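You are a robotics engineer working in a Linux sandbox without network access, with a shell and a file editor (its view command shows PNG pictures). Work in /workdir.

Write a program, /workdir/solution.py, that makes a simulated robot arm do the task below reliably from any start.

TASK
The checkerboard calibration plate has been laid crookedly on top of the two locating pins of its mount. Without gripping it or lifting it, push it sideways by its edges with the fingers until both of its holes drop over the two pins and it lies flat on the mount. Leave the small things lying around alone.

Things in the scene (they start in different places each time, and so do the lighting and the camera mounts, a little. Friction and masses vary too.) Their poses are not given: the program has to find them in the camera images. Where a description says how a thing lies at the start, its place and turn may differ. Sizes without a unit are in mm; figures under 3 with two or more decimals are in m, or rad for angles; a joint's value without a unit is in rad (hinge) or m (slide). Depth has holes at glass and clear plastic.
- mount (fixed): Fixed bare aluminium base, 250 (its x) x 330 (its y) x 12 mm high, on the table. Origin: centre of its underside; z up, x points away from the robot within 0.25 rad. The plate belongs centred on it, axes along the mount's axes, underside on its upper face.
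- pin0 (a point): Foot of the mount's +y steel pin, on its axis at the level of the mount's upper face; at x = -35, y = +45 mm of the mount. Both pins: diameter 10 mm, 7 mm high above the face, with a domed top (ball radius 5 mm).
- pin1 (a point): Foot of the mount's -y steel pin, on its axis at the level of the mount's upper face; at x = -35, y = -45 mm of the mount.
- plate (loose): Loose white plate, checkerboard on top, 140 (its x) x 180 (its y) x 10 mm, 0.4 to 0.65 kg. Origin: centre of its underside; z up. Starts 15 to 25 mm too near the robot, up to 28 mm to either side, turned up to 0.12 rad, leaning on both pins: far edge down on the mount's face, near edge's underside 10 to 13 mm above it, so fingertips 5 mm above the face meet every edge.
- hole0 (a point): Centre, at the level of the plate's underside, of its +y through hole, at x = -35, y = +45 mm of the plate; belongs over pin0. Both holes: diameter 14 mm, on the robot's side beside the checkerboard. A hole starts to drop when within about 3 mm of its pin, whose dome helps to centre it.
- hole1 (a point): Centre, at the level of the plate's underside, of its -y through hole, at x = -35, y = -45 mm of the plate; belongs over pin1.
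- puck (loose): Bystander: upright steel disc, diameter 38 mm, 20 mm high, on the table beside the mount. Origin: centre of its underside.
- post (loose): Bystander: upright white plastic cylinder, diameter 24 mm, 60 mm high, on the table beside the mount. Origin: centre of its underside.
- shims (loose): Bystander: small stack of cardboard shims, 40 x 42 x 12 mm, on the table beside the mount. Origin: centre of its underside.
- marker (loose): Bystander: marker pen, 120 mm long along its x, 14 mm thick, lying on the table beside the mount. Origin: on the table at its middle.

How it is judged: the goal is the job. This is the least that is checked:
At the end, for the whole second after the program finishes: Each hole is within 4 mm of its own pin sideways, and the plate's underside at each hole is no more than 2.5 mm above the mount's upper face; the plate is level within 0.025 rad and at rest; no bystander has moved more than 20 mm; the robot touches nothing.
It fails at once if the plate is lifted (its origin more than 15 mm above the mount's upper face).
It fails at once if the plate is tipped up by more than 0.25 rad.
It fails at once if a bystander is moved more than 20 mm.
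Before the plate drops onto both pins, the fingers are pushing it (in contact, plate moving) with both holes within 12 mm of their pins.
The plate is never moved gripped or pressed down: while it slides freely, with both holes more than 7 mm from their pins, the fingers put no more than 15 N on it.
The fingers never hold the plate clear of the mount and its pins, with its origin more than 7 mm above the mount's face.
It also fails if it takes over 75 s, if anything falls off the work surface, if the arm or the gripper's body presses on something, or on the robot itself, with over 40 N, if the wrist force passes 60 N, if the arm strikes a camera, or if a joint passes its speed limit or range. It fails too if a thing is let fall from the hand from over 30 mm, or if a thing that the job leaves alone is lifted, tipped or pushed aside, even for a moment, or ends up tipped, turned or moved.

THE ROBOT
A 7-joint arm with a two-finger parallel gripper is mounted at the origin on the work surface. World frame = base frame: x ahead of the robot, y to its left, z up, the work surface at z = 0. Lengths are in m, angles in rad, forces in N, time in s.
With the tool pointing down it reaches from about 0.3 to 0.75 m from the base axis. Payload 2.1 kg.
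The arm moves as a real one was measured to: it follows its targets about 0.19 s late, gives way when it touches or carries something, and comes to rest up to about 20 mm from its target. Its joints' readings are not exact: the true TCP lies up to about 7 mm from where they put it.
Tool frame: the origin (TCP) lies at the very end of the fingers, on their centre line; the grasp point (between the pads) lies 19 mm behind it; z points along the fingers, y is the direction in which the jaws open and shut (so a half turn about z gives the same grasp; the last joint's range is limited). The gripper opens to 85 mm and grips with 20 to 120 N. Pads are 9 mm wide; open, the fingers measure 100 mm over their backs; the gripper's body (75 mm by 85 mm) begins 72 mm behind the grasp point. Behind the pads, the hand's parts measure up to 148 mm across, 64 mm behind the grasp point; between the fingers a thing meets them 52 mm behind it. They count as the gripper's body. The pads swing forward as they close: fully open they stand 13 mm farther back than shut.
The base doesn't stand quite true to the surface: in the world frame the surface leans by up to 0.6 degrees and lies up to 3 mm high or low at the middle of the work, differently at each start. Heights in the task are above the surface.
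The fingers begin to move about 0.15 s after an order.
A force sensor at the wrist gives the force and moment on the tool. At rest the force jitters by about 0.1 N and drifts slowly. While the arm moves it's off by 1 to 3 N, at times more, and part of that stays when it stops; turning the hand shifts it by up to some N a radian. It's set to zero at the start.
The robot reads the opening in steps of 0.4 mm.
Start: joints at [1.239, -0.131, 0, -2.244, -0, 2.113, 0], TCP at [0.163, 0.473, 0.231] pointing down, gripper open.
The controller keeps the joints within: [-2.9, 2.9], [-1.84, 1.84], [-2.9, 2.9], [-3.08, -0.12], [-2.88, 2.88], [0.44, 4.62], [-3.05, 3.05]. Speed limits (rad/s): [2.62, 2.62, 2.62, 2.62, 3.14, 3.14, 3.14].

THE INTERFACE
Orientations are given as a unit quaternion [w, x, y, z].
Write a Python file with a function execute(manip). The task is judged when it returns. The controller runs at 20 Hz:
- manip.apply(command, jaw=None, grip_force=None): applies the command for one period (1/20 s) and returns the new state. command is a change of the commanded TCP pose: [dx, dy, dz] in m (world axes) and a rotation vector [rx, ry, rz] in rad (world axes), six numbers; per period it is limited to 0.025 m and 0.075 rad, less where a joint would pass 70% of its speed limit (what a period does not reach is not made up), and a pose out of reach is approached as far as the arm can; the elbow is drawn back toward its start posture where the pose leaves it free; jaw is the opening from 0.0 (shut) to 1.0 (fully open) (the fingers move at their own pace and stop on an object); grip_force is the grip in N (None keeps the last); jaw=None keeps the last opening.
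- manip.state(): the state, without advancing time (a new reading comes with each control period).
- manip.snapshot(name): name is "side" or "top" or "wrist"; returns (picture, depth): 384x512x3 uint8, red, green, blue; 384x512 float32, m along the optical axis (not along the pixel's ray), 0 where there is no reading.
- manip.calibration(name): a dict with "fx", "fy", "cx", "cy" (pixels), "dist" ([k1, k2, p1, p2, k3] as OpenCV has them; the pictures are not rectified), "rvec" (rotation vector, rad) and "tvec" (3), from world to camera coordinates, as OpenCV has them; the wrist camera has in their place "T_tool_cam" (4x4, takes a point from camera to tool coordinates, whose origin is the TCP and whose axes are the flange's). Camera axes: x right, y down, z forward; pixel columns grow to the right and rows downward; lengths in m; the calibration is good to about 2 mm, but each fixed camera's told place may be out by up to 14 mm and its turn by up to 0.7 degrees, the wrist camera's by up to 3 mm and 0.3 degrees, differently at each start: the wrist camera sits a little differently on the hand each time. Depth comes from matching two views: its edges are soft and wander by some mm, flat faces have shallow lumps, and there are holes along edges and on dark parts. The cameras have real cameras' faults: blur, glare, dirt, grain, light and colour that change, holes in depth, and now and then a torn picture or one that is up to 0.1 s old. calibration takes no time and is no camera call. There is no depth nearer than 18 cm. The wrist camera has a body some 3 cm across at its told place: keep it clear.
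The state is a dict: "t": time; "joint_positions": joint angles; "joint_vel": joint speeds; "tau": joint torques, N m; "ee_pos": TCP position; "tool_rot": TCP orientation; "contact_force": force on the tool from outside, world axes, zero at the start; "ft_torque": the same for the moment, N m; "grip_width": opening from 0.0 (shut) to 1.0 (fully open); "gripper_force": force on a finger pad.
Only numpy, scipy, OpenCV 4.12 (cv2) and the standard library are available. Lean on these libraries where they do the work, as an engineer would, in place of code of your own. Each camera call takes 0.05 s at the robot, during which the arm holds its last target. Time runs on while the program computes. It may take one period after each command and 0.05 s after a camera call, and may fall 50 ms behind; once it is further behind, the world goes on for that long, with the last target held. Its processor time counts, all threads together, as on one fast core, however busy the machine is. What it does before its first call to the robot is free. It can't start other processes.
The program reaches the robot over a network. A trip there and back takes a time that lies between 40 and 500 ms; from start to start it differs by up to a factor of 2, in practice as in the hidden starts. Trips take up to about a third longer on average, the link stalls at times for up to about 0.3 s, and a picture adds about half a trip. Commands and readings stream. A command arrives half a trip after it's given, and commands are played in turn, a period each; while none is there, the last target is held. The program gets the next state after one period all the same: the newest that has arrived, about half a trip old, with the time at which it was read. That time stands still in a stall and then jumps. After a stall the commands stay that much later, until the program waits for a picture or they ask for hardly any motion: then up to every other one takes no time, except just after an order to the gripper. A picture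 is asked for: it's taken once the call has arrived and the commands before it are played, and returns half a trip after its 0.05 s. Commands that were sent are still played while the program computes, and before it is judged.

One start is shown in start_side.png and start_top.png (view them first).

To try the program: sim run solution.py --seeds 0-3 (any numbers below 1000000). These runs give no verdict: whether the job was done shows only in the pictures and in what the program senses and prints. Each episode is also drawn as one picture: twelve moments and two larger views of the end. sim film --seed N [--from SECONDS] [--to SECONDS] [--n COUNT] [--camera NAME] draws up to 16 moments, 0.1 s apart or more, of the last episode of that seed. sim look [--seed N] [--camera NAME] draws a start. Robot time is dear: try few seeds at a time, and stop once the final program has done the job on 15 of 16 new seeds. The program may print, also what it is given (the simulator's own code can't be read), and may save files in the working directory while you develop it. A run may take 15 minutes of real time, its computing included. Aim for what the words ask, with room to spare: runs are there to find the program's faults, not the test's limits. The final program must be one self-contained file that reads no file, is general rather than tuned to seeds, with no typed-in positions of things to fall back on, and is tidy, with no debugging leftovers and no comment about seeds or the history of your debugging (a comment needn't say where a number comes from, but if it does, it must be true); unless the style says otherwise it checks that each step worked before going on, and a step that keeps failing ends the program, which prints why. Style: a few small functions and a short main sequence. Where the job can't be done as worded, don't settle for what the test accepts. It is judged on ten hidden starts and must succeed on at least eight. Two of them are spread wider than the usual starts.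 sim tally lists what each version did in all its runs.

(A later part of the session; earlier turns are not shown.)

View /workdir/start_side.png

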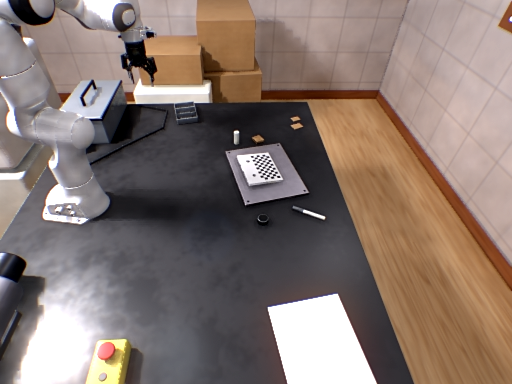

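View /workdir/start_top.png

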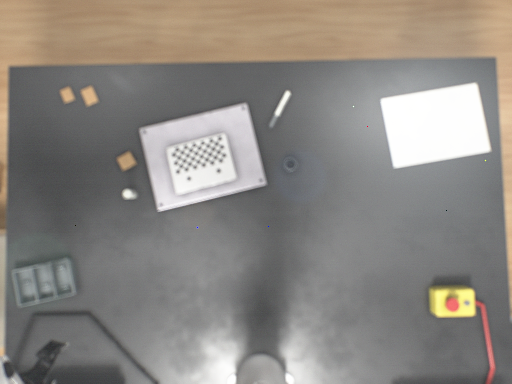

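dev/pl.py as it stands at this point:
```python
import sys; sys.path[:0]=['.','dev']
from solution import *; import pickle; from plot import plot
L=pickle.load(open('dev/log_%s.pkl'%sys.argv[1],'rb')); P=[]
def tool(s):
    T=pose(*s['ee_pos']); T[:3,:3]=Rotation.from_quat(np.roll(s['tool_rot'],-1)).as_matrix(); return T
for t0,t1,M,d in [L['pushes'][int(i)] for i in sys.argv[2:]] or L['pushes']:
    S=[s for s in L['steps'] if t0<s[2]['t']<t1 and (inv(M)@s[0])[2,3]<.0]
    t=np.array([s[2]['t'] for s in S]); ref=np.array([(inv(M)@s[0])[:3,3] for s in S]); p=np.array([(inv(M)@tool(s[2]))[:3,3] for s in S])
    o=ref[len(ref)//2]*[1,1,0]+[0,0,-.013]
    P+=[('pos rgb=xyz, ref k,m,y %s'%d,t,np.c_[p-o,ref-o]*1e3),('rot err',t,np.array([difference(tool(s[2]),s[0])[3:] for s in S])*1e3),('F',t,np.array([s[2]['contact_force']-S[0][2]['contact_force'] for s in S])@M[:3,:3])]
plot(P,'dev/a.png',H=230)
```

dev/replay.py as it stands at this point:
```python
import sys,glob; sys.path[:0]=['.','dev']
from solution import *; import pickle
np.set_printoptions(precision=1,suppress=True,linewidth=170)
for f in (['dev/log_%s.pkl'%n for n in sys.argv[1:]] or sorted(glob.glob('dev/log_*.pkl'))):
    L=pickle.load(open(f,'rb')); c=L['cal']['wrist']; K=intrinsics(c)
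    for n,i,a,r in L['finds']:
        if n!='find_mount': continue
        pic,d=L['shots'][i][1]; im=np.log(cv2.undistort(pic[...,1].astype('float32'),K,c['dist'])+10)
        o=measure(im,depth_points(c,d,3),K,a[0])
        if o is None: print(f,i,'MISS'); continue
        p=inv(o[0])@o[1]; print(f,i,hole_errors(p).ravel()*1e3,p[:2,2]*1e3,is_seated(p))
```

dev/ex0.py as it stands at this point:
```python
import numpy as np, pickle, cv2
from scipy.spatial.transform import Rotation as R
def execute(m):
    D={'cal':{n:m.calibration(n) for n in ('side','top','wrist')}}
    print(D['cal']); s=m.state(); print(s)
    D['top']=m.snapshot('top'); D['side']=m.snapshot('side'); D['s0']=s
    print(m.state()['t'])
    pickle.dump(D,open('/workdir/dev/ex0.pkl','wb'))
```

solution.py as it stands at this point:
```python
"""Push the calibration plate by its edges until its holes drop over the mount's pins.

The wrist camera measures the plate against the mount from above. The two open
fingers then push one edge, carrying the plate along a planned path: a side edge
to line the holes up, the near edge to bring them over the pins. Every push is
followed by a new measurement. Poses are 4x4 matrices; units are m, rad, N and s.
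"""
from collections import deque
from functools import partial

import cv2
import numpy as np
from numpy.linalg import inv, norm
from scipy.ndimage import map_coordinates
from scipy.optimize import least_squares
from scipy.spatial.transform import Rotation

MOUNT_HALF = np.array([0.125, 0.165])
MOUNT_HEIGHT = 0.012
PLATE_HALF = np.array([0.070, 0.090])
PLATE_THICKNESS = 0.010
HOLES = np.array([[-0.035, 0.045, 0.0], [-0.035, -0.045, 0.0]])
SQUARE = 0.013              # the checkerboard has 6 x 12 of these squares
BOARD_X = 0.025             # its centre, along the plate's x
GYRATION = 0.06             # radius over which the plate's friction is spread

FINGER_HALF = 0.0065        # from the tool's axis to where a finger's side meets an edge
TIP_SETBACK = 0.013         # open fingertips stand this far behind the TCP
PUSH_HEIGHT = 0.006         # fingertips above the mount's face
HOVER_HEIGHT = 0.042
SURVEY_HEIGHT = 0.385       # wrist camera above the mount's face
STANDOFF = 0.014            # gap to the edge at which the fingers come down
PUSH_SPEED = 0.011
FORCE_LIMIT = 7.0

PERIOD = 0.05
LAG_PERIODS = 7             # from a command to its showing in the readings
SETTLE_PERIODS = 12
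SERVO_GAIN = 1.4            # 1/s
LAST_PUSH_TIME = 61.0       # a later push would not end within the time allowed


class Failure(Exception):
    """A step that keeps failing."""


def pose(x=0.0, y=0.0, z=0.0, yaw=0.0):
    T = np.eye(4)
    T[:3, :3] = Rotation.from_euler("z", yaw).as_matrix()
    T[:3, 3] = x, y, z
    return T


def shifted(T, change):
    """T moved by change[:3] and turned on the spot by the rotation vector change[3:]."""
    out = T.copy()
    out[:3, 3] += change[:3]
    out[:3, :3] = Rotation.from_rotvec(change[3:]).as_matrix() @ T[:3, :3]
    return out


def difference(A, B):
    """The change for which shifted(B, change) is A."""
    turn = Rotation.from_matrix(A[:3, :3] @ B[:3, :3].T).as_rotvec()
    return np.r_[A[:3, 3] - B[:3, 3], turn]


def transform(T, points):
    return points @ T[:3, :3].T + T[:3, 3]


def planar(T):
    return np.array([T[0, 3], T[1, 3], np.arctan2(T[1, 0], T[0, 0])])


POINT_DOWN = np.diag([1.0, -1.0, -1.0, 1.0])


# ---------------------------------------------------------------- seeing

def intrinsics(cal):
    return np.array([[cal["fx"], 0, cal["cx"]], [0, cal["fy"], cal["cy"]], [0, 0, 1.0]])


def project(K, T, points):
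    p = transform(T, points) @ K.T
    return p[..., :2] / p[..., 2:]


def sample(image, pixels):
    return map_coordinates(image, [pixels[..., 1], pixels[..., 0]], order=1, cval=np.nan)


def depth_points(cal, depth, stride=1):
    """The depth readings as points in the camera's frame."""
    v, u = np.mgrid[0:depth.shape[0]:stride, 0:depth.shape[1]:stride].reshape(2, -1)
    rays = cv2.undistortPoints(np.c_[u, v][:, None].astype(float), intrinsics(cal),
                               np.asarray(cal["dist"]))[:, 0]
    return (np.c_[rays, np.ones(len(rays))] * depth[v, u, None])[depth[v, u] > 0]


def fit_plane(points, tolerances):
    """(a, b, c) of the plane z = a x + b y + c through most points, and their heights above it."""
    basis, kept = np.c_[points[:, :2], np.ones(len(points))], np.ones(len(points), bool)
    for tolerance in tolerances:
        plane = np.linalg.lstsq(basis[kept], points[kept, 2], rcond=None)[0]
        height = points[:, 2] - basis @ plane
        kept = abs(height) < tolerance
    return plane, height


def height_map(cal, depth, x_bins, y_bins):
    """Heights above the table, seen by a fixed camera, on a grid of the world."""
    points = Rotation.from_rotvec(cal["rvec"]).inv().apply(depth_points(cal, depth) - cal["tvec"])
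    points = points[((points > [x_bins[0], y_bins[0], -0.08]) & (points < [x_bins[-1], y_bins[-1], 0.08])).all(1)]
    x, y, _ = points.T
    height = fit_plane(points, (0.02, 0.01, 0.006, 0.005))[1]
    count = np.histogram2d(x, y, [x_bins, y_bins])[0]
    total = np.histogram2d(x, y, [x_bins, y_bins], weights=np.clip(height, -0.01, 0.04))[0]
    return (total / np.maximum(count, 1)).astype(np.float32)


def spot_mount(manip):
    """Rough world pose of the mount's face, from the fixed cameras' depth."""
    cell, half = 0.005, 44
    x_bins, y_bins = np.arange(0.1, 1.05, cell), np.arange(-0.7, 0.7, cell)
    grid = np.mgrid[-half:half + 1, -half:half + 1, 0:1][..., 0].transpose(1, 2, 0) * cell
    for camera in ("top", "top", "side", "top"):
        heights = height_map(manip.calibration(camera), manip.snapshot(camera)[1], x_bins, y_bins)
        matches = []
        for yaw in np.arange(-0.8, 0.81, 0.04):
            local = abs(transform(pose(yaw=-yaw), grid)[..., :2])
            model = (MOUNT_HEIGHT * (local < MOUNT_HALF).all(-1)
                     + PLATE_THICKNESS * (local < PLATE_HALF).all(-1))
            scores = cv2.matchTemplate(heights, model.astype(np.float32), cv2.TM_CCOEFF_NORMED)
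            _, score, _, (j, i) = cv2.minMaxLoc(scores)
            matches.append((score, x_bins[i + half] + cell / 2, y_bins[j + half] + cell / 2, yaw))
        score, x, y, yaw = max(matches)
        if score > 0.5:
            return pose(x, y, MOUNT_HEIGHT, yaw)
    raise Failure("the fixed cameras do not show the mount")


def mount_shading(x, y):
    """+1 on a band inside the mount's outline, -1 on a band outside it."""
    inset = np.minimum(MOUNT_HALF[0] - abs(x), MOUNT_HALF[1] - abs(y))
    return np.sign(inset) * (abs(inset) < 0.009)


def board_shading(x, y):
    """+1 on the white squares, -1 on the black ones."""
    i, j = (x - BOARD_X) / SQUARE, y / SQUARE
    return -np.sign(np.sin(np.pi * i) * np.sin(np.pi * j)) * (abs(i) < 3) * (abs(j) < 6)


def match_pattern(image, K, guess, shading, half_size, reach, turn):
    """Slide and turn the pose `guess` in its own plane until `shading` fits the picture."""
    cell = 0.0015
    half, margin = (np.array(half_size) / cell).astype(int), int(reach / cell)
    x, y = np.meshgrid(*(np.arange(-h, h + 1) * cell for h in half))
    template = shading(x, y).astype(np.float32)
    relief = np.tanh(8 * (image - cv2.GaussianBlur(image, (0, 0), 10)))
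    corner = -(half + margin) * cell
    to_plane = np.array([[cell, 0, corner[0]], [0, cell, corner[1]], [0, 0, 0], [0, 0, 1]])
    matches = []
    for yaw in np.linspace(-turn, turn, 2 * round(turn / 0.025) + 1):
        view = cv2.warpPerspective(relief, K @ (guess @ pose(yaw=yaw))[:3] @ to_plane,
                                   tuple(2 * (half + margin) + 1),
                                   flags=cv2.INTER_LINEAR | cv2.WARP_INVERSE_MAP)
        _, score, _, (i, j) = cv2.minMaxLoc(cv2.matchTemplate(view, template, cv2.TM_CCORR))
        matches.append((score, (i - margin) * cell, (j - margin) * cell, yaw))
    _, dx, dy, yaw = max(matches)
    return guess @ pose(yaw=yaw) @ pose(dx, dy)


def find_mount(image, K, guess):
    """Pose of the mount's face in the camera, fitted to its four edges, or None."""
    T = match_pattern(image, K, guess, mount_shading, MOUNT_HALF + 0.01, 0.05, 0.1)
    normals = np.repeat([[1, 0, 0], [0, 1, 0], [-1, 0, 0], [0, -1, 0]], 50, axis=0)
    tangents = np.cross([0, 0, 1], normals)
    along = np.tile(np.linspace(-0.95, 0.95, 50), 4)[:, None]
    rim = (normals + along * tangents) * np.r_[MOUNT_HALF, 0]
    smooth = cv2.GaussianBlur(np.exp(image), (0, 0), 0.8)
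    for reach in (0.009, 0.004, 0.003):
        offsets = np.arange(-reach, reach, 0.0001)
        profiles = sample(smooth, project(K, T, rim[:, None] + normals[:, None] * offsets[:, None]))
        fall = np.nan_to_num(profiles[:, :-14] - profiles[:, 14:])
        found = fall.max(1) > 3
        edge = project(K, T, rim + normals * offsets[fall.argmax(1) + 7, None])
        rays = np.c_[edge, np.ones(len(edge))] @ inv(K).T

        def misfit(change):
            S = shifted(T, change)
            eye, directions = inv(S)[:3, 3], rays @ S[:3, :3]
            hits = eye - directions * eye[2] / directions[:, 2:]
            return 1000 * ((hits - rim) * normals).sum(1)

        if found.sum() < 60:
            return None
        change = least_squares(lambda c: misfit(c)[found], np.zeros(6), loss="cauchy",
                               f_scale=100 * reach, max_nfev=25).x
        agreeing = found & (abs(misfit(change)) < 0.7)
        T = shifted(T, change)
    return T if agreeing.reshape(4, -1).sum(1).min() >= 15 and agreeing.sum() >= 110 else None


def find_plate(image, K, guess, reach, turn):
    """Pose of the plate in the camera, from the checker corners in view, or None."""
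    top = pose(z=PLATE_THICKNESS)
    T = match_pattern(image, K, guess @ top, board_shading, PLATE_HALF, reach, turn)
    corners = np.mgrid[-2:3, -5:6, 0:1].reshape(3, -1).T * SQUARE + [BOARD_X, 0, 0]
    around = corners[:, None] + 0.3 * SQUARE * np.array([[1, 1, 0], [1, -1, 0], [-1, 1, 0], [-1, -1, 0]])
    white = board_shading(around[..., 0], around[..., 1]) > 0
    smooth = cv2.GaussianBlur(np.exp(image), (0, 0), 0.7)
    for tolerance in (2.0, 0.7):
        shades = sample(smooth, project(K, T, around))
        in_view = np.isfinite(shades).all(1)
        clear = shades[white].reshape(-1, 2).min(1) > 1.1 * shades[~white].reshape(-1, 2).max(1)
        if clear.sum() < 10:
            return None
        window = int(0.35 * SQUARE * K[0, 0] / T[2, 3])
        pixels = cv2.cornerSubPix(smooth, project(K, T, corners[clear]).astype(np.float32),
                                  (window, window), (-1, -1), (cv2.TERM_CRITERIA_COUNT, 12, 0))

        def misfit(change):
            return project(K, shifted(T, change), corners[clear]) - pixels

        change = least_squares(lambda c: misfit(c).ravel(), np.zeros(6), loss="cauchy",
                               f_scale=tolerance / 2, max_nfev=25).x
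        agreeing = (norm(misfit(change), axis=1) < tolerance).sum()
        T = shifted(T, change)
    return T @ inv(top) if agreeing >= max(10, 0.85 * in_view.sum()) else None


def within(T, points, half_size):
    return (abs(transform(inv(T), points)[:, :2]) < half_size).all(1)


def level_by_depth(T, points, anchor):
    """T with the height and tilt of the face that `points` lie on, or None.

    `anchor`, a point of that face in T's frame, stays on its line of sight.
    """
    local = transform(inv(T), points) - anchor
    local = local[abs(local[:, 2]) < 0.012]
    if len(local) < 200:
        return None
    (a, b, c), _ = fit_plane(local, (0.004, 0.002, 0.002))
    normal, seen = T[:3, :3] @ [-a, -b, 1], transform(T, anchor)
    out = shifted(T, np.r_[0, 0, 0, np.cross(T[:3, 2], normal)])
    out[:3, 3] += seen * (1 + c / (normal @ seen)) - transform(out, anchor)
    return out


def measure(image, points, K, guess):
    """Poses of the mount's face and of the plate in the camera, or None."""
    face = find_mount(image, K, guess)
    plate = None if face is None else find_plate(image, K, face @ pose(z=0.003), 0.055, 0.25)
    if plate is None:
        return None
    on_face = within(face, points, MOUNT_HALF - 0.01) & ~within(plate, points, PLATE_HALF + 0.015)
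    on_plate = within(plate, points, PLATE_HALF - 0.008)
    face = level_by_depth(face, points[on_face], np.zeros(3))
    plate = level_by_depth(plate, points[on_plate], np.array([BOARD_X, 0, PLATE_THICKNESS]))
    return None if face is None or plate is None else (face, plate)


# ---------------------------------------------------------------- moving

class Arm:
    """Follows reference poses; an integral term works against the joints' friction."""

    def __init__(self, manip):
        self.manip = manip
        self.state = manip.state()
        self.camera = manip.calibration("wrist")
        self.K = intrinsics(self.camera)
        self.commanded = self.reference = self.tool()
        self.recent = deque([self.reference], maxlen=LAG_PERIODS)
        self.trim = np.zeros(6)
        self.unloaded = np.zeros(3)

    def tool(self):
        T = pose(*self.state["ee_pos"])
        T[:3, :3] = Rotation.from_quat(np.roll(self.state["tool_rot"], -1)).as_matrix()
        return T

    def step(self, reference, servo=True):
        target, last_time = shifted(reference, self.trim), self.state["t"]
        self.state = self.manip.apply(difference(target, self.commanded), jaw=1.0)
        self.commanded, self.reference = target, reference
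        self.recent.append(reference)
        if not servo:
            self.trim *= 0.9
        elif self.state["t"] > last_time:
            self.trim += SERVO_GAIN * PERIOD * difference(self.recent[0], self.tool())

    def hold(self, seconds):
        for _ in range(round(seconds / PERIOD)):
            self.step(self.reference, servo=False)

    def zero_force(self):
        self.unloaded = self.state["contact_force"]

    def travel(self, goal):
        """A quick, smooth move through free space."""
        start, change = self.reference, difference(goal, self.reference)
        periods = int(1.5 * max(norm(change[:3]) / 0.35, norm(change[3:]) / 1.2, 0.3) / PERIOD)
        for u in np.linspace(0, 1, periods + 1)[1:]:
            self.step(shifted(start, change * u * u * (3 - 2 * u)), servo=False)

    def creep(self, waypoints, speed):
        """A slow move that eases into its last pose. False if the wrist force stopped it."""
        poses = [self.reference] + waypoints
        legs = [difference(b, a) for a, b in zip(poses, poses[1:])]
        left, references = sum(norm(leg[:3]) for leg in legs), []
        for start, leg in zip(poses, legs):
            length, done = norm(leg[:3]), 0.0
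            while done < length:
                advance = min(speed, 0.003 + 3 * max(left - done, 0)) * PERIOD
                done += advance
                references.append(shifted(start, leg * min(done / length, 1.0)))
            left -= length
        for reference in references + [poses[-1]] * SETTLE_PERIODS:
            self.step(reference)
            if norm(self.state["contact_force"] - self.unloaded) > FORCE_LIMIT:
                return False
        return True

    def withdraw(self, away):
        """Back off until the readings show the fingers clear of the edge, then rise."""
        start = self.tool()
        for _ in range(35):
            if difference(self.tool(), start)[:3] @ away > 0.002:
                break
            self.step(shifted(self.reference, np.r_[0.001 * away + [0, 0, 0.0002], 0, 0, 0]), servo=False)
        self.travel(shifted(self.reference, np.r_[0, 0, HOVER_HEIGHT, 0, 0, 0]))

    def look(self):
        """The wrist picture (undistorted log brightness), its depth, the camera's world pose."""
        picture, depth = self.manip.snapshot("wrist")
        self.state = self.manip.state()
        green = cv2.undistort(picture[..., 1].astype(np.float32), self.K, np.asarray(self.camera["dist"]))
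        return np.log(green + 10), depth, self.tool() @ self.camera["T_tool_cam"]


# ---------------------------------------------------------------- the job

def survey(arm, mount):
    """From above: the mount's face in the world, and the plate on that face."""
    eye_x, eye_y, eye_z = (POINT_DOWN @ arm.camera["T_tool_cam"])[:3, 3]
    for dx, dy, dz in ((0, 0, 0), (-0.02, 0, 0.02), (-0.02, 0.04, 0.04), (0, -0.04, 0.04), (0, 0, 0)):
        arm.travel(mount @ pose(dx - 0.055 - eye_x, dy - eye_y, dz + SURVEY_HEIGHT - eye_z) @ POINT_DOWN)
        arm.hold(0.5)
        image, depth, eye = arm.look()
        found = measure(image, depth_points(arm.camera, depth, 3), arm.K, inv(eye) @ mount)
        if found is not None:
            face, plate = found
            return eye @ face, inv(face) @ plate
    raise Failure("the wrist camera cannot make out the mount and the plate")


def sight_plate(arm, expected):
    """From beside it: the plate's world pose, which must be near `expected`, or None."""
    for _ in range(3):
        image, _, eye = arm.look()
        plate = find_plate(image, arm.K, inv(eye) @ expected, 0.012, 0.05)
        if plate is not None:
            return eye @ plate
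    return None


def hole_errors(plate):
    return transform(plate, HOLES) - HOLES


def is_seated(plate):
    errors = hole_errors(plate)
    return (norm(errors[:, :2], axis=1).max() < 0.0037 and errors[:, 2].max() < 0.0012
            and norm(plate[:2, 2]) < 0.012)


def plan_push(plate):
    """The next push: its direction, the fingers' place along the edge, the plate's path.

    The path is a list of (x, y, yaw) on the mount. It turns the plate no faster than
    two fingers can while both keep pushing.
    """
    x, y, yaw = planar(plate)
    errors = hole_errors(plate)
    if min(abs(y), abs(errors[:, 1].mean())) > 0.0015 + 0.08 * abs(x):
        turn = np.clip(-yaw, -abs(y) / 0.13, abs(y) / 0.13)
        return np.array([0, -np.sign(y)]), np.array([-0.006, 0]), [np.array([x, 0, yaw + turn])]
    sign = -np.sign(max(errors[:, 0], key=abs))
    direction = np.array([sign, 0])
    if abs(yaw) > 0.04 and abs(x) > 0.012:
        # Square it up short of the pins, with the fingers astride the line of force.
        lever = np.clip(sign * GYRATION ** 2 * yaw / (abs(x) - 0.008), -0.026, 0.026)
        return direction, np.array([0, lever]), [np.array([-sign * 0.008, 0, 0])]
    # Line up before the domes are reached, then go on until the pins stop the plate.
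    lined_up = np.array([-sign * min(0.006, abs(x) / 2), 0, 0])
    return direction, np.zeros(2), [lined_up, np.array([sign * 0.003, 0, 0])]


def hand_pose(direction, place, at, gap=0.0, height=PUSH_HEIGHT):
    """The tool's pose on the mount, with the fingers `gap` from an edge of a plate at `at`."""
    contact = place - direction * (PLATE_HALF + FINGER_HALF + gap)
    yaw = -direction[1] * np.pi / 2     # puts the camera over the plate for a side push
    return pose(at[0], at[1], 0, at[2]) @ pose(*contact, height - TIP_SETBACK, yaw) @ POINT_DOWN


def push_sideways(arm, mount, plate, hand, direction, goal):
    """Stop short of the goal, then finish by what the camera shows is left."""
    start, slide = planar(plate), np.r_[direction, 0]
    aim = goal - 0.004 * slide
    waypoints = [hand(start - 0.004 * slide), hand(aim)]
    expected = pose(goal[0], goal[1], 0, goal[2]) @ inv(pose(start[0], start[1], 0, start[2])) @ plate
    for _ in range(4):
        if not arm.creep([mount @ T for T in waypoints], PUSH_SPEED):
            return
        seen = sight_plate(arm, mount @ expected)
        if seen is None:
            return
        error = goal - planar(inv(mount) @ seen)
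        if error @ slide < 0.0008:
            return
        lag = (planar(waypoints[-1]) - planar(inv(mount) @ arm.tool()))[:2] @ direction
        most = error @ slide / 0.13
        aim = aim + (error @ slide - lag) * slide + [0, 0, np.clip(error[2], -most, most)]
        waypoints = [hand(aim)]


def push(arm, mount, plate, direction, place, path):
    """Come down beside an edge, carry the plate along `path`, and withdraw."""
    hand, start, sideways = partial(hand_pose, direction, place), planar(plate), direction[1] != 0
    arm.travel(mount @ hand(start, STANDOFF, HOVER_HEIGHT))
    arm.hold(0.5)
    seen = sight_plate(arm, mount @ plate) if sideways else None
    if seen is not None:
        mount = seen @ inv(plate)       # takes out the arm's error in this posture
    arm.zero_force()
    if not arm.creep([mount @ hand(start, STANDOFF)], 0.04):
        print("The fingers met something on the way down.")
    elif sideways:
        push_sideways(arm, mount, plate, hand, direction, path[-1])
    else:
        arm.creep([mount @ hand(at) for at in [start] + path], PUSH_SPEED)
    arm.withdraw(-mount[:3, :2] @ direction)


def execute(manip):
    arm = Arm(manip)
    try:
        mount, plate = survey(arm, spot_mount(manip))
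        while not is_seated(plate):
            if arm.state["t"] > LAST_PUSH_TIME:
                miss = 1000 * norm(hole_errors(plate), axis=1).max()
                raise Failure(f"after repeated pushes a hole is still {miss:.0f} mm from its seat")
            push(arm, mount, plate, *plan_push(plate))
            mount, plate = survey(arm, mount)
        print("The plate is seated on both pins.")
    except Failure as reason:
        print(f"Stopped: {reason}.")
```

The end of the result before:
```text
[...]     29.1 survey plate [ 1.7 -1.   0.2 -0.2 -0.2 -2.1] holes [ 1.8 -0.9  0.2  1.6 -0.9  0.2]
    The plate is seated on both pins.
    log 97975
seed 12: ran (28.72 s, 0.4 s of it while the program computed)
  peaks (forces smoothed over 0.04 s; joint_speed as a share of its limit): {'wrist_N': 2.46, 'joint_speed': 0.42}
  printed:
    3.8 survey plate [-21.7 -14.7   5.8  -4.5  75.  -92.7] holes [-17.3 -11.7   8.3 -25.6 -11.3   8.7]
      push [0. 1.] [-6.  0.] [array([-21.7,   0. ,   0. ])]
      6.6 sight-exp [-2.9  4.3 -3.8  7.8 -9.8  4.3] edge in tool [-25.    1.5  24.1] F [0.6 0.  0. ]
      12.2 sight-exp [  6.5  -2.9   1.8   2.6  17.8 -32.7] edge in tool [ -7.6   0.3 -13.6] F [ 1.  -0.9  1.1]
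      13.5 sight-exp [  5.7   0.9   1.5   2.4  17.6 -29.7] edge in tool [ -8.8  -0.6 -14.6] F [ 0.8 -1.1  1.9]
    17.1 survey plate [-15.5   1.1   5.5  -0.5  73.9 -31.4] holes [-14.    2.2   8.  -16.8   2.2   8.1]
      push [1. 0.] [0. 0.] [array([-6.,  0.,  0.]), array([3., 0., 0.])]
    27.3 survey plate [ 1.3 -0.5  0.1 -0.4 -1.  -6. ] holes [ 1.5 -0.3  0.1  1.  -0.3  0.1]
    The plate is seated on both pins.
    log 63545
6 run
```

```bash
cd /workdir; python dev/pl.py 63545
cat > dev/fault.py <<'E'

_s2=survey; N=[0]
def survey(arm,mount):
    m,p=_s2(arm,mount); N[0]+=1
    if N[0]==1: CUR['kind']=int(abs(p[0,3])*1e6)%2 if False else KIND
    if N[0]<=2 and not CUR.get('done'):
        d,_,_=plan_push(p)
        if d[1]==0:
            CUR['done']=1; off=pose(*OFF); print('   INJECT',OFF); return m@off, inv(off)@p
    return m,p
_plan=plan_push
def plan_push(p):
    if CUR.get('done')==1 and sys._getframe(1).f_code.co_name=='execute':
        CUR['done']=2; return np.array([1.,0]),np.zeros(2),[np.array([-.006,0,0]),np.array([.003,0,0])]
    return _plan(p)
import sys
E
for k in "0,0.008,0,0:8" "0.006,-0.009,0,0.05:3"; do (cat solution.py dev/hooks.py; echo "KIND=0; OFF=(${k%:*})"; cat dev/fault.py) > dev/faulty.py; sim run dev/faulty.py --seeds ${k#*:}; done
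```

View /workdir/dev/a.png

```text
seed 8: ran (28.07 s, 0.33 s of it while the program computed)
  peaks (forces smoothed over 0.04 s; joint_speed as a share of its limit): {'wrist_N': 2.28, 'joint_speed': 0.36}
  printed:
    3.5 survey plate [-16.5  -6.3   5.7  -0.9  75.8 -30.7] holes [-15.   -5.2   8.3 -17.7  -5.2   8.3]
      push [0. 1.] [-6.  0.] [array([-16.5,   0. ,   0. ])]
      6.2 sight-exp [-5.5  2.5 -0.2  2.2  3.9  4.3] edge in tool [-24.2   2.   21.5] F [0.8 1.9 0.1]
      10.9 sight-exp [  0.8  -4.6   0.2  -1.6  -2.1 -23.7] edge in tool [ -6.4   1.8 -15.2] F [ 0.7  1.5 -0.5]
      12.5 sight-exp [ 1.5  0.9 -0.2 -2.4 -2.6 -4.4] edge in tool [ -6.    1.6 -13.2] F [ 1.   1.3 -0.3]
    16.1 survey plate [-15.2   0.7   5.5  -0.   74.6  -6.3] holes [-14.9   0.9   8.2 -15.4   0.9   8.2]
       INJECT (0, 0.008, 0, 0)
      push [1. 0.] [0. 0.] [array([-6.,  0.,  0.]), array([3., 0., 0.])]
    26.6 survey plate [ 1.9  0.4  0.2  0.3 -1.  -0.1] holes [1.9 0.4 0.2 1.9 0.4 0.1]
    The plate is seated on both pins.
    log 29070
seed 8 drawn, picture: /workdir/pics/film_19_8.png
1 run
seed 3: ran (39.06 s, 0.49 s of it while the program computed)
  peaks (forces smoothed over 0.04 s; joint_speed as a share of its limit): {'wrist_N': 2.56, 'joint_speed': 0.37}
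  printed:
    3.8 survey plate [-24.6  -4.    6.2  -5.9  77.7 -82. ] holes [-20.7  -1.3   8.6 -28.   -1.    9.1]
       INJECT (0.006, -0.009, 0, 0.05)
      push [1. 0.] [0. 0.] [array([-6.,  0.,  0.]), array([3., 0., 0.])]
    15.9 survey plate [ 9.8 -8.5  4.4  1.9 58.3 51.2] holes [  7.6 -10.3   6.5  12.2 -10.2   6.4]
      push [0. 1.] [-6.  0.] [array([9.8, 0. , 0. ])]
      18.6 sight-exp [-3.7  4.2 -1.3  1.6  9.8  2.5] edge in tool [-23.3  -3.1  24.7] F [-0.1 -0.5 -0.2]
      23.5 sight-exp [  0.   -3.2  -0.1  -1.3   1.  -19.8] edge in tool [ -7.1   2.2 -14.3] F [ 0.7 -1.4 -0.4]
      24.9 sight-exp [-0.4  0.8  0.1 -2.6 -0.7 -4.3] edge in tool [ -6.7   2.6 -12.3] F [-0.4 -0.8 -0.3]
    28.4 survey plate [ 8.8  0.6  4.4  0.5 60.6 -5.8] holes [9.1 0.8 6.5 8.6 0.8 6.4]
      push [-1.  0.] [0. 0.] [array([4.4, 0. , 0. ]), array([-3.,  0.,  0.])]
    37.6 survey plate [-0.9  0.8  0.2  0.1 -0.8 -1.5] holes [-0.8  0.8  0.1 -1.   0.8  0.1]
    The plate is seated on both pins.
    log 93410
seed 3 drawn, picture: /workdir/pics/film_20_3.png
1 run
```

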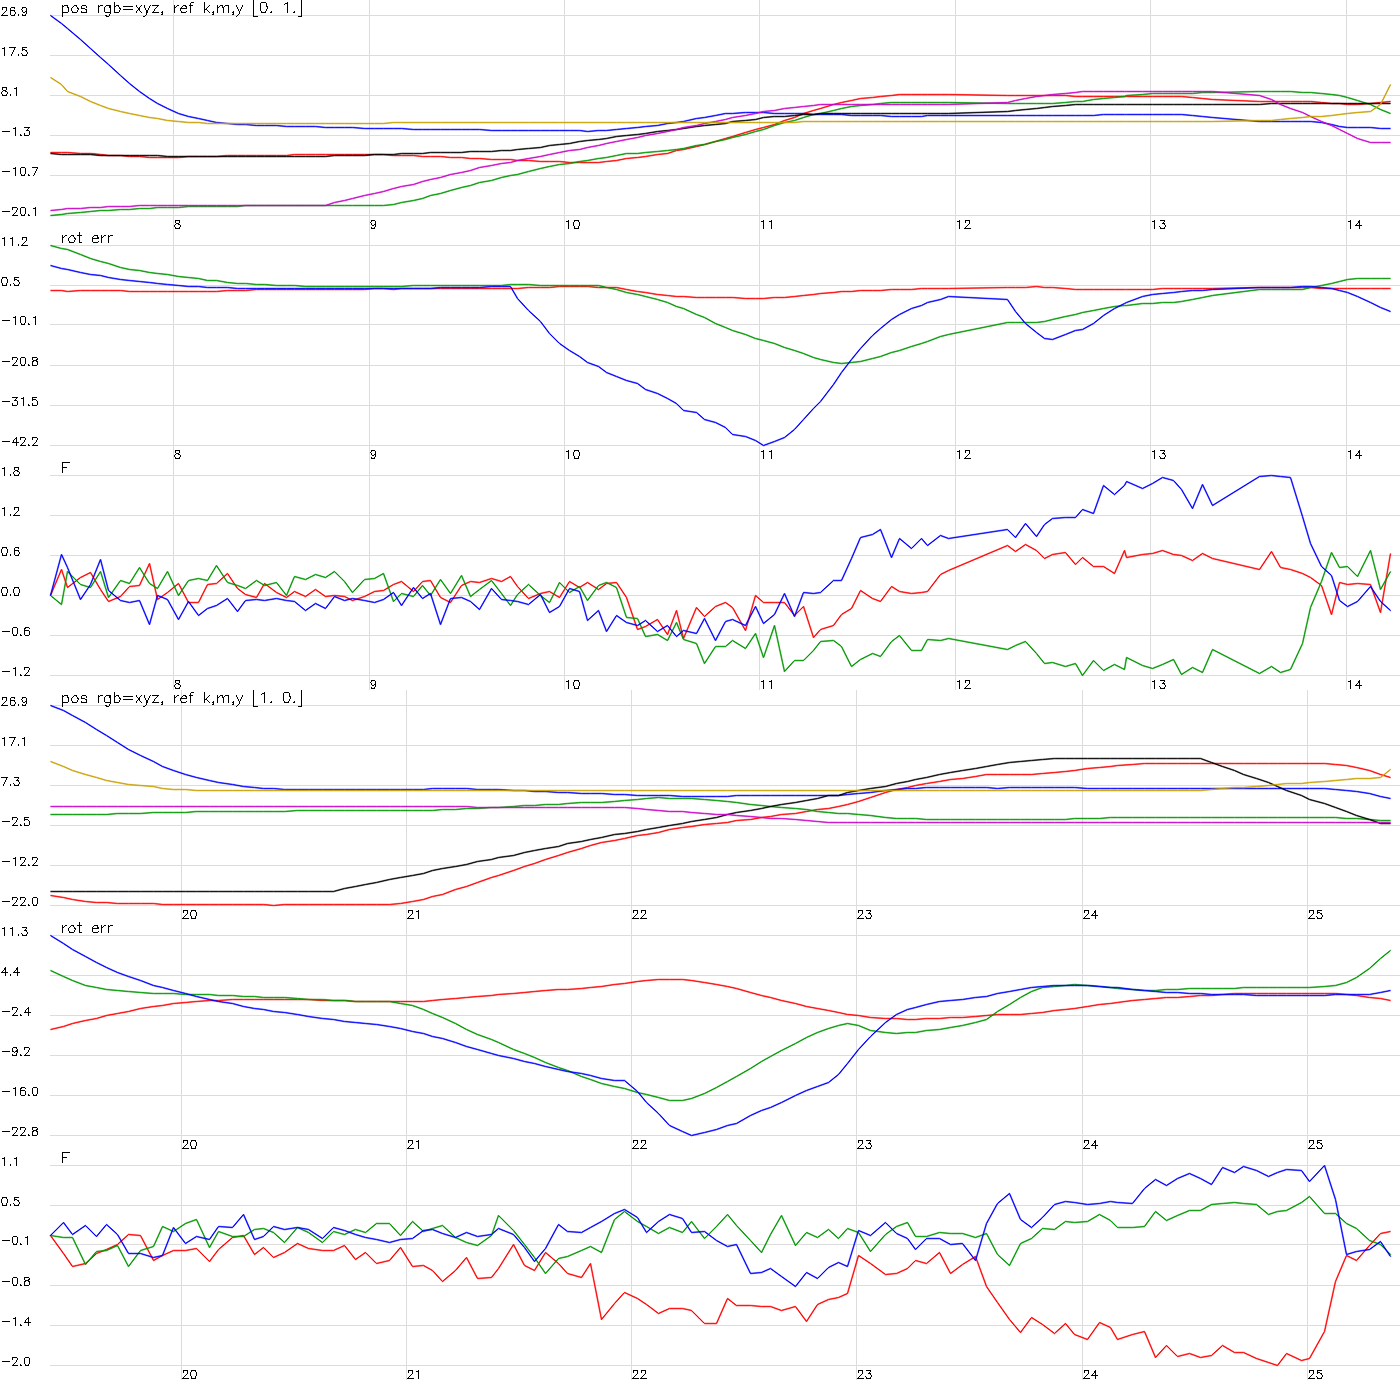

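```bash
cd /workdir; python - <<'E'
s=open('solution.py').read()
s=s.replace("HOVER_HEIGHT = 0.042","HOVER_HEIGHT = 0.048").replace("LAST_PUSH_TIME = 61.0","LAST_PUSH_TIME = 60.0")
s=s.replace('''    points = points[((points > [x_bins[0], y_bins[0], -0.08]) & (points < [x_bins[-1], y_bins[-1], 0.08])).all(1)]
''','''    low, high = [x_bins[0], y_bins[0], -0.08], [x_bins[-1], y_bins[-1], 0.08]
    points = points[((points > low) & (points < high)).all(1)]
''')
s=s.replace('''        print("The plate is seated on both pins.")
''','''        errors = 1000 * hole_errors(plate)
        print(f"The plate is seated: holes within {norm(errors[:, :2], axis=1).max():.1f} mm of "
              f"their pins and {errors[:, 2].max():.1f} mm of the mount's face.")
''')
s=s.replace('''

POINT_DOWN = np.diag([1.0, -1.0, -1.0, 1.0])
''','''

def from_planar(at):
    return pose(at[0], at[1], 0, at[2])
''')
s=s.replace("FINGER_HALF = 0.0065 ","POINT_DOWN = np.diag([1.0, -1.0, -1.0, 1.0])\nFINGER_HALF = 0.0065 ")
s=s.replace("pose(at[0], at[1], 0, at[2]) @ pose(*contact","from_planar(at) @ pose(*contact").replace("pose(goal[0], goal[1], 0, goal[2]) @ inv(pose(start[0], start[1], 0, start[2]))","from_planar(goal) @ inv(from_planar(start))")
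s=s.replace("abs(y) / 0.13","abs(y) / SLIDE_PER_TURN").replace("slide / 0.13","slide / SLIDE_PER_TURN")
s=s.replace("friction is spread\n","friction is spread\nSLIDE_PER_TURN = 0.13       # length of side push allowed for each radian of turn\n")
s=s.replace('''        arm.travel(mount @ pose(dx - 0.055 - eye_x, dy - eye_y, dz + SURVEY_HEIGHT - eye_z) @ POINT_DOWN)''','''        arm.travel(mount @ pose(*(SURVEY_EYE + nudge - eye_offset)) @ POINT_DOWN)''')
s=s.replace("eye_x, eye_y, eye_z = (POINT","eye_offset = (POINT").replace("for dx, dy, dz in ((0, 0, 0)","for nudge in ((0, 0, 0)")
s=s.replace("SURVEY_HEIGHT = 0.385       # wrist camera above the mount's face\n","").replace("FORCE_LIMIT = 7.0\n","FORCE_LIMIT = 7.0\nSURVEY_EYE = np.array([-0.055, 0.0, 0.385])     # wrist camera over the mount, seeing all of it\n")
s=s.replace('''def planar(T):
''','''def planar(T):
    """(x, y, yaw) of a pose."""
''')
open('solution.py','w').write(s)
E
python - <<'E'
import sys,pickle; sys.path[:0]=['/workdir']
from solution import *
D=pickle.load(open('/workdir/dev/ex0.pkl','rb'))
class M:
    def __init__(s,blank): s.b=blank
    def calibration(s,n): return D['cal'][n]
    def snapshot(s,n): return (D[n][0],D[n][1]*(n!=s.b))
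for b in (None,'top'): print(planar(spot_mount(M(b))))
E
python dev/replay.py | tail -5; awk 'length>105' solution.py; cat solution.py
```

```text
[ 0.5675  0.0825 -0.24  ]
[ 0.5525  0.0825 -0.24  ]
dev/log_96037.pkl 5 [-18.5   0.7   8.5 -19.2   0.7   8.5] [77.9 -0.7] False
dev/log_96037.pkl 6 [2.1 0.5 0.2 1.7 0.5 0.2] [ 0.4 -0.6] True
dev/log_97975.pkl 1 [-19.7  26.7   8.5 -27.5  27.1   9.1] [76.3  0.2] False
dev/log_97975.pkl 5 [-21.9  -1.3   8.7 -21.2  -1.3   8.7] [80.6  0.2] False
dev/log_97975.pkl 6 [ 1.8 -0.9  0.2  1.6 -0.9  0.2] [-0.2  0.2] True
            self.step(shifted(self.reference, np.r_[0.001 * away + [0, 0, 0.0002], 0, 0, 0]), servo=False)
        green = cv2.undistort(picture[..., 1].astype(np.float32), self.K, np.asarray(self.camera["dist"]))
"""Push the calibration plate by its edges until its holes drop over the mount's pins.

The wrist camera measures the plate against the mount from above. The two open
fingers then push one edge, carrying the plate along a planned path: a side edge
to line the holes up, the near edge to bring them over the pins. Every push is
followed by a new measurement. Poses are 4x4 matrices; units are m, rad, N and s.
"""
from collections import deque
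from functools import partial

import cv2
import numpy as np
from numpy.linalg import inv, norm
from scipy.ndimage import map_coordinates
from scipy.optimize import least_squares
from scipy.spatial.transform import Rotation

MOUNT_HALF = np.array([0.125, 0.165])
MOUNT_HEIGHT = 0.012
PLATE_HALF = np.array([0.070, 0.090])
PLATE_THICKNESS = 0.010
HOLES = np.array([[-0.035, 0.045, 0.0], [-0.035, -0.045, 0.0]])
SQUARE = 0.013              # the checkerboard has 6 x 12 of these squares
BOARD_X = 0.025             # its centre, along the plate's x
GYRATION = 0.06             # radius over which the plate's friction is spread
SLIDE_PER_TURN = 0.13       # length of side push allowed for each radian of turn

POINT_DOWN = np.diag([1.0, -1.0, -1.0, 1.0])
FINGER_HALF = 0.0065        # from the tool's axis to where a finger's side meets an edge
TIP_SETBACK = 0.013         # open fingertips stand this far behind the TCP
PUSH_HEIGHT = 0.006         # fingertips above the mount's face
HOVER_HEIGHT = 0.048
STANDOFF = 0.014            # gap to the edge at which the fingers come down
PUSH_SPEED = 0.011
FORCE_LIMIT = 7.0
SURVEY_EYE = np.array([-0.055, 0.0, 0.385])     # wrist camera over the mount, seeing all of it

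PERIOD = 0.05
LAG_PERIODS = 7             # from a command to its showing in the readings
SETTLE_PERIODS = 12
SERVO_GAIN = 1.4            # 1/s
LAST_PUSH_TIME = 60.0       # a later push would not end within the time allowed


class Failure(Exception):
    """A step that keeps failing."""


def pose(x=0.0, y=0.0, z=0.0, yaw=0.0):
    T = np.eye(4)
    T[:3, :3] = Rotation.from_euler("z", yaw).as_matrix()
    T[:3, 3] = x, y, z
    return T


def shifted(T, change):
    """T moved by change[:3] and turned on the spot by the rotation vector change[3:]."""
    out = T.copy()
    out[:3, 3] += change[:3]
    out[:3, :3] = Rotation.from_rotvec(change[3:]).as_matrix() @ T[:3, :3]
    return out


def difference(A, B):
    """The change for which shifted(B, change) is A."""
    turn = Rotation.from_matrix(A[:3, :3] @ B[:3, :3].T).as_rotvec()
    return np.r_[A[:3, 3] - B[:3, 3], turn]


def transform(T, points):
    return points @ T[:3, :3].T + T[:3, 3]


def planar(T):
    """(x, y, yaw) of a pose."""
    return np.array([T[0, 3], T[1, 3], np.arctan2(T[1, 0], T[0, 0])])


def from_planar(at):
    return pose(at[0], at[1], 0, at[2])


# ---------------------------------------------------------------- seeing

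def intrinsics(cal):
    return np.array([[cal["fx"], 0, cal["cx"]], [0, cal["fy"], cal["cy"]], [0, 0, 1.0]])


def project(K, T, points):
    p = transform(T, points) @ K.T
    return p[..., :2] / p[..., 2:]


def sample(image, pixels):
    return map_coordinates(image, [pixels[..., 1], pixels[..., 0]], order=1, cval=np.nan)


def depth_points(cal, depth, stride=1):
    """The depth readings as points in the camera's frame."""
    v, u = np.mgrid[0:depth.shape[0]:stride, 0:depth.shape[1]:stride].reshape(2, -1)
    rays = cv2.undistortPoints(np.c_[u, v][:, None].astype(float), intrinsics(cal),
                               np.asarray(cal["dist"]))[:, 0]
    return (np.c_[rays, np.ones(len(rays))] * depth[v, u, None])[depth[v, u] > 0]


def fit_plane(points, tolerances):
    """(a, b, c) of the plane z = a x + b y + c through most points, and their heights above it."""
    basis, kept = np.c_[points[:, :2], np.ones(len(points))], np.ones(len(points), bool)
    for tolerance in tolerances:
        plane = np.linalg.lstsq(basis[kept], points[kept, 2], rcond=None)[0]
        height = points[:, 2] - basis @ plane
        kept = abs(height) < tolerance
    return plane, height


def height_map(cal, depth, x_bins, y_bins):
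    """Heights above the table, seen by a fixed camera, on a grid of the world."""
    points = Rotation.from_rotvec(cal["rvec"]).inv().apply(depth_points(cal, depth) - cal["tvec"])
    low, high = [x_bins[0], y_bins[0], -0.08], [x_bins[-1], y_bins[-1], 0.08]
    points = points[((points > low) & (points < high)).all(1)]
    x, y, _ = points.T
    height = fit_plane(points, (0.02, 0.01, 0.006, 0.005))[1]
    count = np.histogram2d(x, y, [x_bins, y_bins])[0]
    total = np.histogram2d(x, y, [x_bins, y_bins], weights=np.clip(height, -0.01, 0.04))[0]
    return (total / np.maximum(count, 1)).astype(np.float32)


def spot_mount(manip):
    """Rough world pose of the mount's face, from the fixed cameras' depth."""
    cell, half = 0.005, 44
    x_bins, y_bins = np.arange(0.1, 1.05, cell), np.arange(-0.7, 0.7, cell)
    grid = np.mgrid[-half:half + 1, -half:half + 1, 0:1][..., 0].transpose(1, 2, 0) * cell
    for camera in ("top", "top", "side", "top"):
        heights = height_map(manip.calibration(camera), manip.snapshot(camera)[1], x_bins, y_bins)
        matches = []
        for yaw in np.arange(-0.8, 0.81, 0.04):
            local = abs(transform(pose(yaw=-yaw), grid)[..., :2])
            model = (MOUNT_HEIGHT * (local < MOUNT_HALF).all(-1)
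                     + PLATE_THICKNESS * (local < PLATE_HALF).all(-1))
            scores = cv2.matchTemplate(heights, model.astype(np.float32), cv2.TM_CCOEFF_NORMED)
            _, score, _, (j, i) = cv2.minMaxLoc(scores)
            matches.append((score, x_bins[i + half] + cell / 2, y_bins[j + half] + cell / 2, yaw))
        score, x, y, yaw = max(matches)
        if score > 0.5:
            return pose(x, y, MOUNT_HEIGHT, yaw)
    raise Failure("the fixed cameras do not show the mount")


def mount_shading(x, y):
    """+1 on a band inside the mount's outline, -1 on a band outside it."""
    inset = np.minimum(MOUNT_HALF[0] - abs(x), MOUNT_HALF[1] - abs(y))
    return np.sign(inset) * (abs(inset) < 0.009)


def board_shading(x, y):
    """+1 on the white squares, -1 on the black ones."""
    i, j = (x - BOARD_X) / SQUARE, y / SQUARE
    return -np.sign(np.sin(np.pi * i) * np.sin(np.pi * j)) * (abs(i) < 3) * (abs(j) < 6)


def match_pattern(image, K, guess, shading, half_size, reach, turn):
    """Slide and turn the pose `guess` in its own plane until `shading` fits the picture."""
    cell = 0.0015
    half, margin = (np.array(half_size) / cell).astype(int), int(reach / cell)
    x, y = np.meshgrid(*(np.arange(-h, h + 1) * cell for h in half))
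    template = shading(x, y).astype(np.float32)
    relief = np.tanh(8 * (image - cv2.GaussianBlur(image, (0, 0), 10)))
    corner = -(half + margin) * cell
    to_plane = np.array([[cell, 0, corner[0]], [0, cell, corner[1]], [0, 0, 0], [0, 0, 1]])
    matches = []
    for yaw in np.linspace(-turn, turn, 2 * round(turn / 0.025) + 1):
        view = cv2.warpPerspective(relief, K @ (guess @ pose(yaw=yaw))[:3] @ to_plane,
                                   tuple(2 * (half + margin) + 1),
                                   flags=cv2.INTER_LINEAR | cv2.WARP_INVERSE_MAP)
        _, score, _, (i, j) = cv2.minMaxLoc(cv2.matchTemplate(view, template, cv2.TM_CCORR))
        matches.append((score, (i - margin) * cell, (j - margin) * cell, yaw))
    _, dx, dy, yaw = max(matches)
    return guess @ pose(yaw=yaw) @ pose(dx, dy)


def find_mount(image, K, guess):
    """Pose of the mount's face in the camera, fitted to its four edges, or None."""
    T = match_pattern(image, K, guess, mount_shading, MOUNT_HALF + 0.01, 0.05, 0.1)
    normals = np.repeat([[1, 0, 0], [0, 1, 0], [-1, 0, 0], [0, -1, 0]], 50, axis=0)
    tangents = np.cross([0, 0, 1], normals)
    along = np.tile(np.linspace(-0.95, 0.95, 50), 4)[:, None]
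    rim = (normals + along * tangents) * np.r_[MOUNT_HALF, 0]
    smooth = cv2.GaussianBlur(np.exp(image), (0, 0), 0.8)
    for reach in (0.009, 0.004, 0.003):
        offsets = np.arange(-reach, reach, 0.0001)
        profiles = sample(smooth, project(K, T, rim[:, None] + normals[:, None] * offsets[:, None]))
        fall = np.nan_to_num(profiles[:, :-14] - profiles[:, 14:])
        found = fall.max(1) > 3
        edge = project(K, T, rim + normals * offsets[fall.argmax(1) + 7, None])
        rays = np.c_[edge, np.ones(len(edge))] @ inv(K).T

        def misfit(change):
            S = shifted(T, change)
            eye, directions = inv(S)[:3, 3], rays @ S[:3, :3]
            hits = eye - directions * eye[2] / directions[:, 2:]
            return 1000 * ((hits - rim) * normals).sum(1)

        if found.sum() < 60:
            return None
        change = least_squares(lambda c: misfit(c)[found], np.zeros(6), loss="cauchy",
                               f_scale=100 * reach, max_nfev=25).x
        agreeing = found & (abs(misfit(change)) < 0.7)
        T = shifted(T, change)
    return T if agreeing.reshape(4, -1).sum(1).min() >= 15 and agreeing.sum() >= 110 else None


def find_plate(image, K, guess, reach, turn):
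    """Pose of the plate in the camera, from the checker corners in view, or None."""
    top = pose(z=PLATE_THICKNESS)
    T = match_pattern(image, K, guess @ top, board_shading, PLATE_HALF, reach, turn)
    corners = np.mgrid[-2:3, -5:6, 0:1].reshape(3, -1).T * SQUARE + [BOARD_X, 0, 0]
    around = corners[:, None] + 0.3 * SQUARE * np.array([[1, 1, 0], [1, -1, 0], [-1, 1, 0], [-1, -1, 0]])
    white = board_shading(around[..., 0], around[..., 1]) > 0
    smooth = cv2.GaussianBlur(np.exp(image), (0, 0), 0.7)
    for tolerance in (2.0, 0.7):
        shades = sample(smooth, project(K, T, around))
        in_view = np.isfinite(shades).all(1)
        clear = shades[white].reshape(-1, 2).min(1) > 1.1 * shades[~white].reshape(-1, 2).max(1)
        if clear.sum() < 10:
            return None
        window = int(0.35 * SQUARE * K[0, 0] / T[2, 3])
        pixels = cv2.cornerSubPix(smooth, project(K, T, corners[clear]).astype(np.float32),
                                  (window, window), (-1, -1), (cv2.TERM_CRITERIA_COUNT, 12, 0))

        def misfit(change):
            return project(K, shifted(T, change), corners[clear]) - pixels

        change = least_squares(lambda c: misfit(c).ravel(), np.zeros(6), loss="cauchy",
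                               f_scale=tolerance / 2, max_nfev=25).x
        agreeing = (norm(misfit(change), axis=1) < tolerance).sum()
        T = shifted(T, change)
    return T @ inv(top) if agreeing >= max(10, 0.85 * in_view.sum()) else None


def within(T, points, half_size):
    return (abs(transform(inv(T), points)[:, :2]) < half_size).all(1)


def level_by_depth(T, points, anchor):
    """T with the height and tilt of the face that `points` lie on, or None.

    `anchor`, a point of that face in T's frame, stays on its line of sight.
    """
    local = transform(inv(T), points) - anchor
    local = local[abs(local[:, 2]) < 0.012]
    if len(local) < 200:
        return None
    (a, b, c), _ = fit_plane(local, (0.004, 0.002, 0.002))
    normal, seen = T[:3, :3] @ [-a, -b, 1], transform(T, anchor)
    out = shifted(T, np.r_[0, 0, 0, np.cross(T[:3, 2], normal)])
    out[:3, 3] += seen * (1 + c / (normal @ seen)) - transform(out, anchor)
    return out


def measure(image, points, K, guess):
    """Poses of the mount's face and of the plate in the camera, or None."""
    face = find_mount(image, K, guess)
    plate = None if face is None else find_plate(image, K, face @ pose(z=0.003), 0.055, 0.25)
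    if plate is None:
        return None
    on_face = within(face, points, MOUNT_HALF - 0.01) & ~within(plate, points, PLATE_HALF + 0.015)
    on_plate = within(plate, points, PLATE_HALF - 0.008)
    face = level_by_depth(face, points[on_face], np.zeros(3))
    plate = level_by_depth(plate, points[on_plate], np.array([BOARD_X, 0, PLATE_THICKNESS]))
    return None if face is None or plate is None else (face, plate)


# ---------------------------------------------------------------- moving

class Arm:
    """Follows reference poses; an integral term works against the joints' friction."""

    def __init__(self, manip):
        self.manip = manip
        self.state = manip.state()
        self.camera = manip.calibration("wrist")
        self.K = intrinsics(self.camera)
        self.commanded = self.reference = self.tool()
        self.recent = deque([self.reference], maxlen=LAG_PERIODS)
        self.trim = np.zeros(6)
        self.unloaded = np.zeros(3)

    def tool(self):
        T = pose(*self.state["ee_pos"])
        T[:3, :3] = Rotation.from_quat(np.roll(self.state["tool_rot"], -1)).as_matrix()
        return T

    def step(self, reference, servo=True):
        target, last_time = shifted(reference, self.trim), self.state["t"]
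        self.state = self.manip.apply(difference(target, self.commanded), jaw=1.0)
        self.commanded, self.reference = target, reference
        self.recent.append(reference)
        if not servo:
            self.trim *= 0.9
        elif self.state["t"] > last_time:
            self.trim += SERVO_GAIN * PERIOD * difference(self.recent[0], self.tool())

    def hold(self, seconds):
        for _ in range(round(seconds / PERIOD)):
            self.step(self.reference, servo=False)

    def zero_force(self):
        self.unloaded = self.state["contact_force"]

    def travel(self, goal):
        """A quick, smooth move through free space."""
        start, change = self.reference, difference(goal, self.reference)
        periods = int(1.5 * max(norm(change[:3]) / 0.35, norm(change[3:]) / 1.2, 0.3) / PERIOD)
        for u in np.linspace(0, 1, periods + 1)[1:]:
            self.step(shifted(start, change * u * u * (3 - 2 * u)), servo=False)

    def creep(self, waypoints, speed):
        """A slow move that eases into its last pose. False if the wrist force stopped it."""
        poses = [self.reference] + waypoints
        legs = [difference(b, a) for a, b in zip(poses, poses[1:])]
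        left, references = sum(norm(leg[:3]) for leg in legs), []
        for start, leg in zip(poses, legs):
            length, done = norm(leg[:3]), 0.0
            while done < length:
                advance = min(speed, 0.003 + 3 * max(left - done, 0)) * PERIOD
                done += advance
                references.append(shifted(start, leg * min(done / length, 1.0)))
            left -= length
        for reference in references + [poses[-1]] * SETTLE_PERIODS:
            self.step(reference)
            if norm(self.state["contact_force"] - self.unloaded) > FORCE_LIMIT:
                return False
        return True

    def withdraw(self, away):
        """Back off until the readings show the fingers clear of the edge, then rise."""
        start = self.tool()
        for _ in range(35):
            if difference(self.tool(), start)[:3] @ away > 0.002:
                break
            self.step(shifted(self.reference, np.r_[0.001 * away + [0, 0, 0.0002], 0, 0, 0]), servo=False)
        self.travel(shifted(self.reference, np.r_[0, 0, HOVER_HEIGHT, 0, 0, 0]))

    def look(self):
        """The wrist picture (undistorted log brightness), its depth, the camera's world pose."""
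        picture, depth = self.manip.snapshot("wrist")
        self.state = self.manip.state()
        green = cv2.undistort(picture[..., 1].astype(np.float32), self.K, np.asarray(self.camera["dist"]))
        return np.log(green + 10), depth, self.tool() @ self.camera["T_tool_cam"]


# ---------------------------------------------------------------- the job

def survey(arm, mount):
    """From above: the mount's face in the world, and the plate on that face."""
    eye_offset = (POINT_DOWN @ arm.camera["T_tool_cam"])[:3, 3]
    for nudge in ((0, 0, 0), (-0.02, 0, 0.02), (-0.02, 0.04, 0.04), (0, -0.04, 0.04), (0, 0, 0)):
        arm.travel(mount @ pose(*(SURVEY_EYE + nudge - eye_offset)) @ POINT_DOWN)
        arm.hold(0.5)
        image, depth, eye = arm.look()
        found = measure(image, depth_points(arm.camera, depth, 3), arm.K, inv(eye) @ mount)
        if found is not None:
            face, plate = found
            return eye @ face, inv(face) @ plate
    raise Failure("the wrist camera cannot make out the mount and the plate")


def sight_plate(arm, expected):
    """From beside it: the plate's world pose, which must be near `expected`, or None."""
    for _ in range(3):
        image, _, eye = arm.look()
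        plate = find_plate(image, arm.K, inv(eye) @ expected, 0.012, 0.05)
        if plate is not None:
            return eye @ plate
    return None


def hole_errors(plate):
    return transform(plate, HOLES) - HOLES


def is_seated(plate):
    errors = hole_errors(plate)
    return (norm(errors[:, :2], axis=1).max() < 0.0037 and errors[:, 2].max() < 0.0012
            and norm(plate[:2, 2]) < 0.012)


def plan_push(plate):
    """The next push: its direction, the fingers' place along the edge, the plate's path.

    The path is a list of (x, y, yaw) on the mount. It turns the plate no faster than
    two fingers can while both keep pushing.
    """
    x, y, yaw = planar(plate)
    errors = hole_errors(plate)
    if min(abs(y), abs(errors[:, 1].mean())) > 0.0015 + 0.08 * abs(x):
        turn = np.clip(-yaw, -abs(y) / SLIDE_PER_TURN, abs(y) / SLIDE_PER_TURN)
        return np.array([0, -np.sign(y)]), np.array([-0.006, 0]), [np.array([x, 0, yaw + turn])]
    sign = -np.sign(max(errors[:, 0], key=abs))
    direction = np.array([sign, 0])
    if abs(yaw) > 0.04 and abs(x) > 0.012:
        # Square it up short of the pins, with the fingers astride the line of force.
        lever = np.clip(sign * GYRATION ** 2 * yaw / (abs(x) - 0.008), -0.026, 0.026)
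        return direction, np.array([0, lever]), [np.array([-sign * 0.008, 0, 0])]
    # Line up before the domes are reached, then go on until the pins stop the plate.
    lined_up = np.array([-sign * min(0.006, abs(x) / 2), 0, 0])
    return direction, np.zeros(2), [lined_up, np.array([sign * 0.003, 0, 0])]


def hand_pose(direction, place, at, gap=0.0, height=PUSH_HEIGHT):
    """The tool's pose on the mount, with the fingers `gap` from an edge of a plate at `at`."""
    contact = place - direction * (PLATE_HALF + FINGER_HALF + gap)
    yaw = -direction[1] * np.pi / 2     # puts the camera over the plate for a side push
    return from_planar(at) @ pose(*contact, height - TIP_SETBACK, yaw) @ POINT_DOWN


def push_sideways(arm, mount, plate, hand, direction, goal):
    """Stop short of the goal, then finish by what the camera shows is left."""
    start, slide = planar(plate), np.r_[direction, 0]
    aim = goal - 0.004 * slide
    waypoints = [hand(start - 0.004 * slide), hand(aim)]
    expected = from_planar(goal) @ inv(from_planar(start)) @ plate
    for _ in range(4):
        if not arm.creep([mount @ T for T in waypoints], PUSH_SPEED):
            return
        seen = sight_plate(arm, mount @ expected)
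        if seen is None:
            return
        error = goal - planar(inv(mount) @ seen)
        if error @ slide < 0.0008:
            return
        lag = (planar(waypoints[-1]) - planar(inv(mount) @ arm.tool()))[:2] @ direction
        most = error @ slide / SLIDE_PER_TURN
        aim = aim + (error @ slide - lag) * slide + [0, 0, np.clip(error[2], -most, most)]
        waypoints = [hand(aim)]


def push(arm, mount, plate, direction, place, path):
    """Come down beside an edge, carry the plate along `path`, and withdraw."""
    hand, start, sideways = partial(hand_pose, direction, place), planar(plate), direction[1] != 0
    arm.travel(mount @ hand(start, STANDOFF, HOVER_HEIGHT))
    arm.hold(0.5)
    seen = sight_plate(arm, mount @ plate) if sideways else None
    if seen is not None:
        mount = seen @ inv(plate)       # takes out the arm's error in this posture
    arm.zero_force()
    if not arm.creep([mount @ hand(start, STANDOFF)], 0.04):
        print("The fingers met something on the way down.")
    elif sideways:
        push_sideways(arm, mount, plate, hand, direction, path[-1])
    else:
        arm.creep([mount @ hand(at) for at in [start] + path], PUSH_SPEED)
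    arm.withdraw(-mount[:3, :2] @ direction)


def execute(manip):
    arm = Arm(manip)
    try:
        mount, plate = survey(arm, spot_mount(manip))
        while not is_seated(plate):
            if arm.state["t"] > LAST_PUSH_TIME:
                miss = 1000 * norm(hole_errors(plate), axis=1).max()
                raise Failure(f"after repeated pushes a hole is still {miss:.0f} mm from its seat")
            push(arm, mount, plate, *plan_push(plate))
            mount, plate = survey(arm, mount)
        errors = 1000 * hole_errors(plate)
        print(f"The plate is seated: holes within {norm(errors[:, :2], axis=1).max():.1f} mm of "
              f"their pins and {errors[:, 2].max():.1f} mm of the mount's face.")
    except Failure as reason:
        print(f"Stopped: {reason}.")
```

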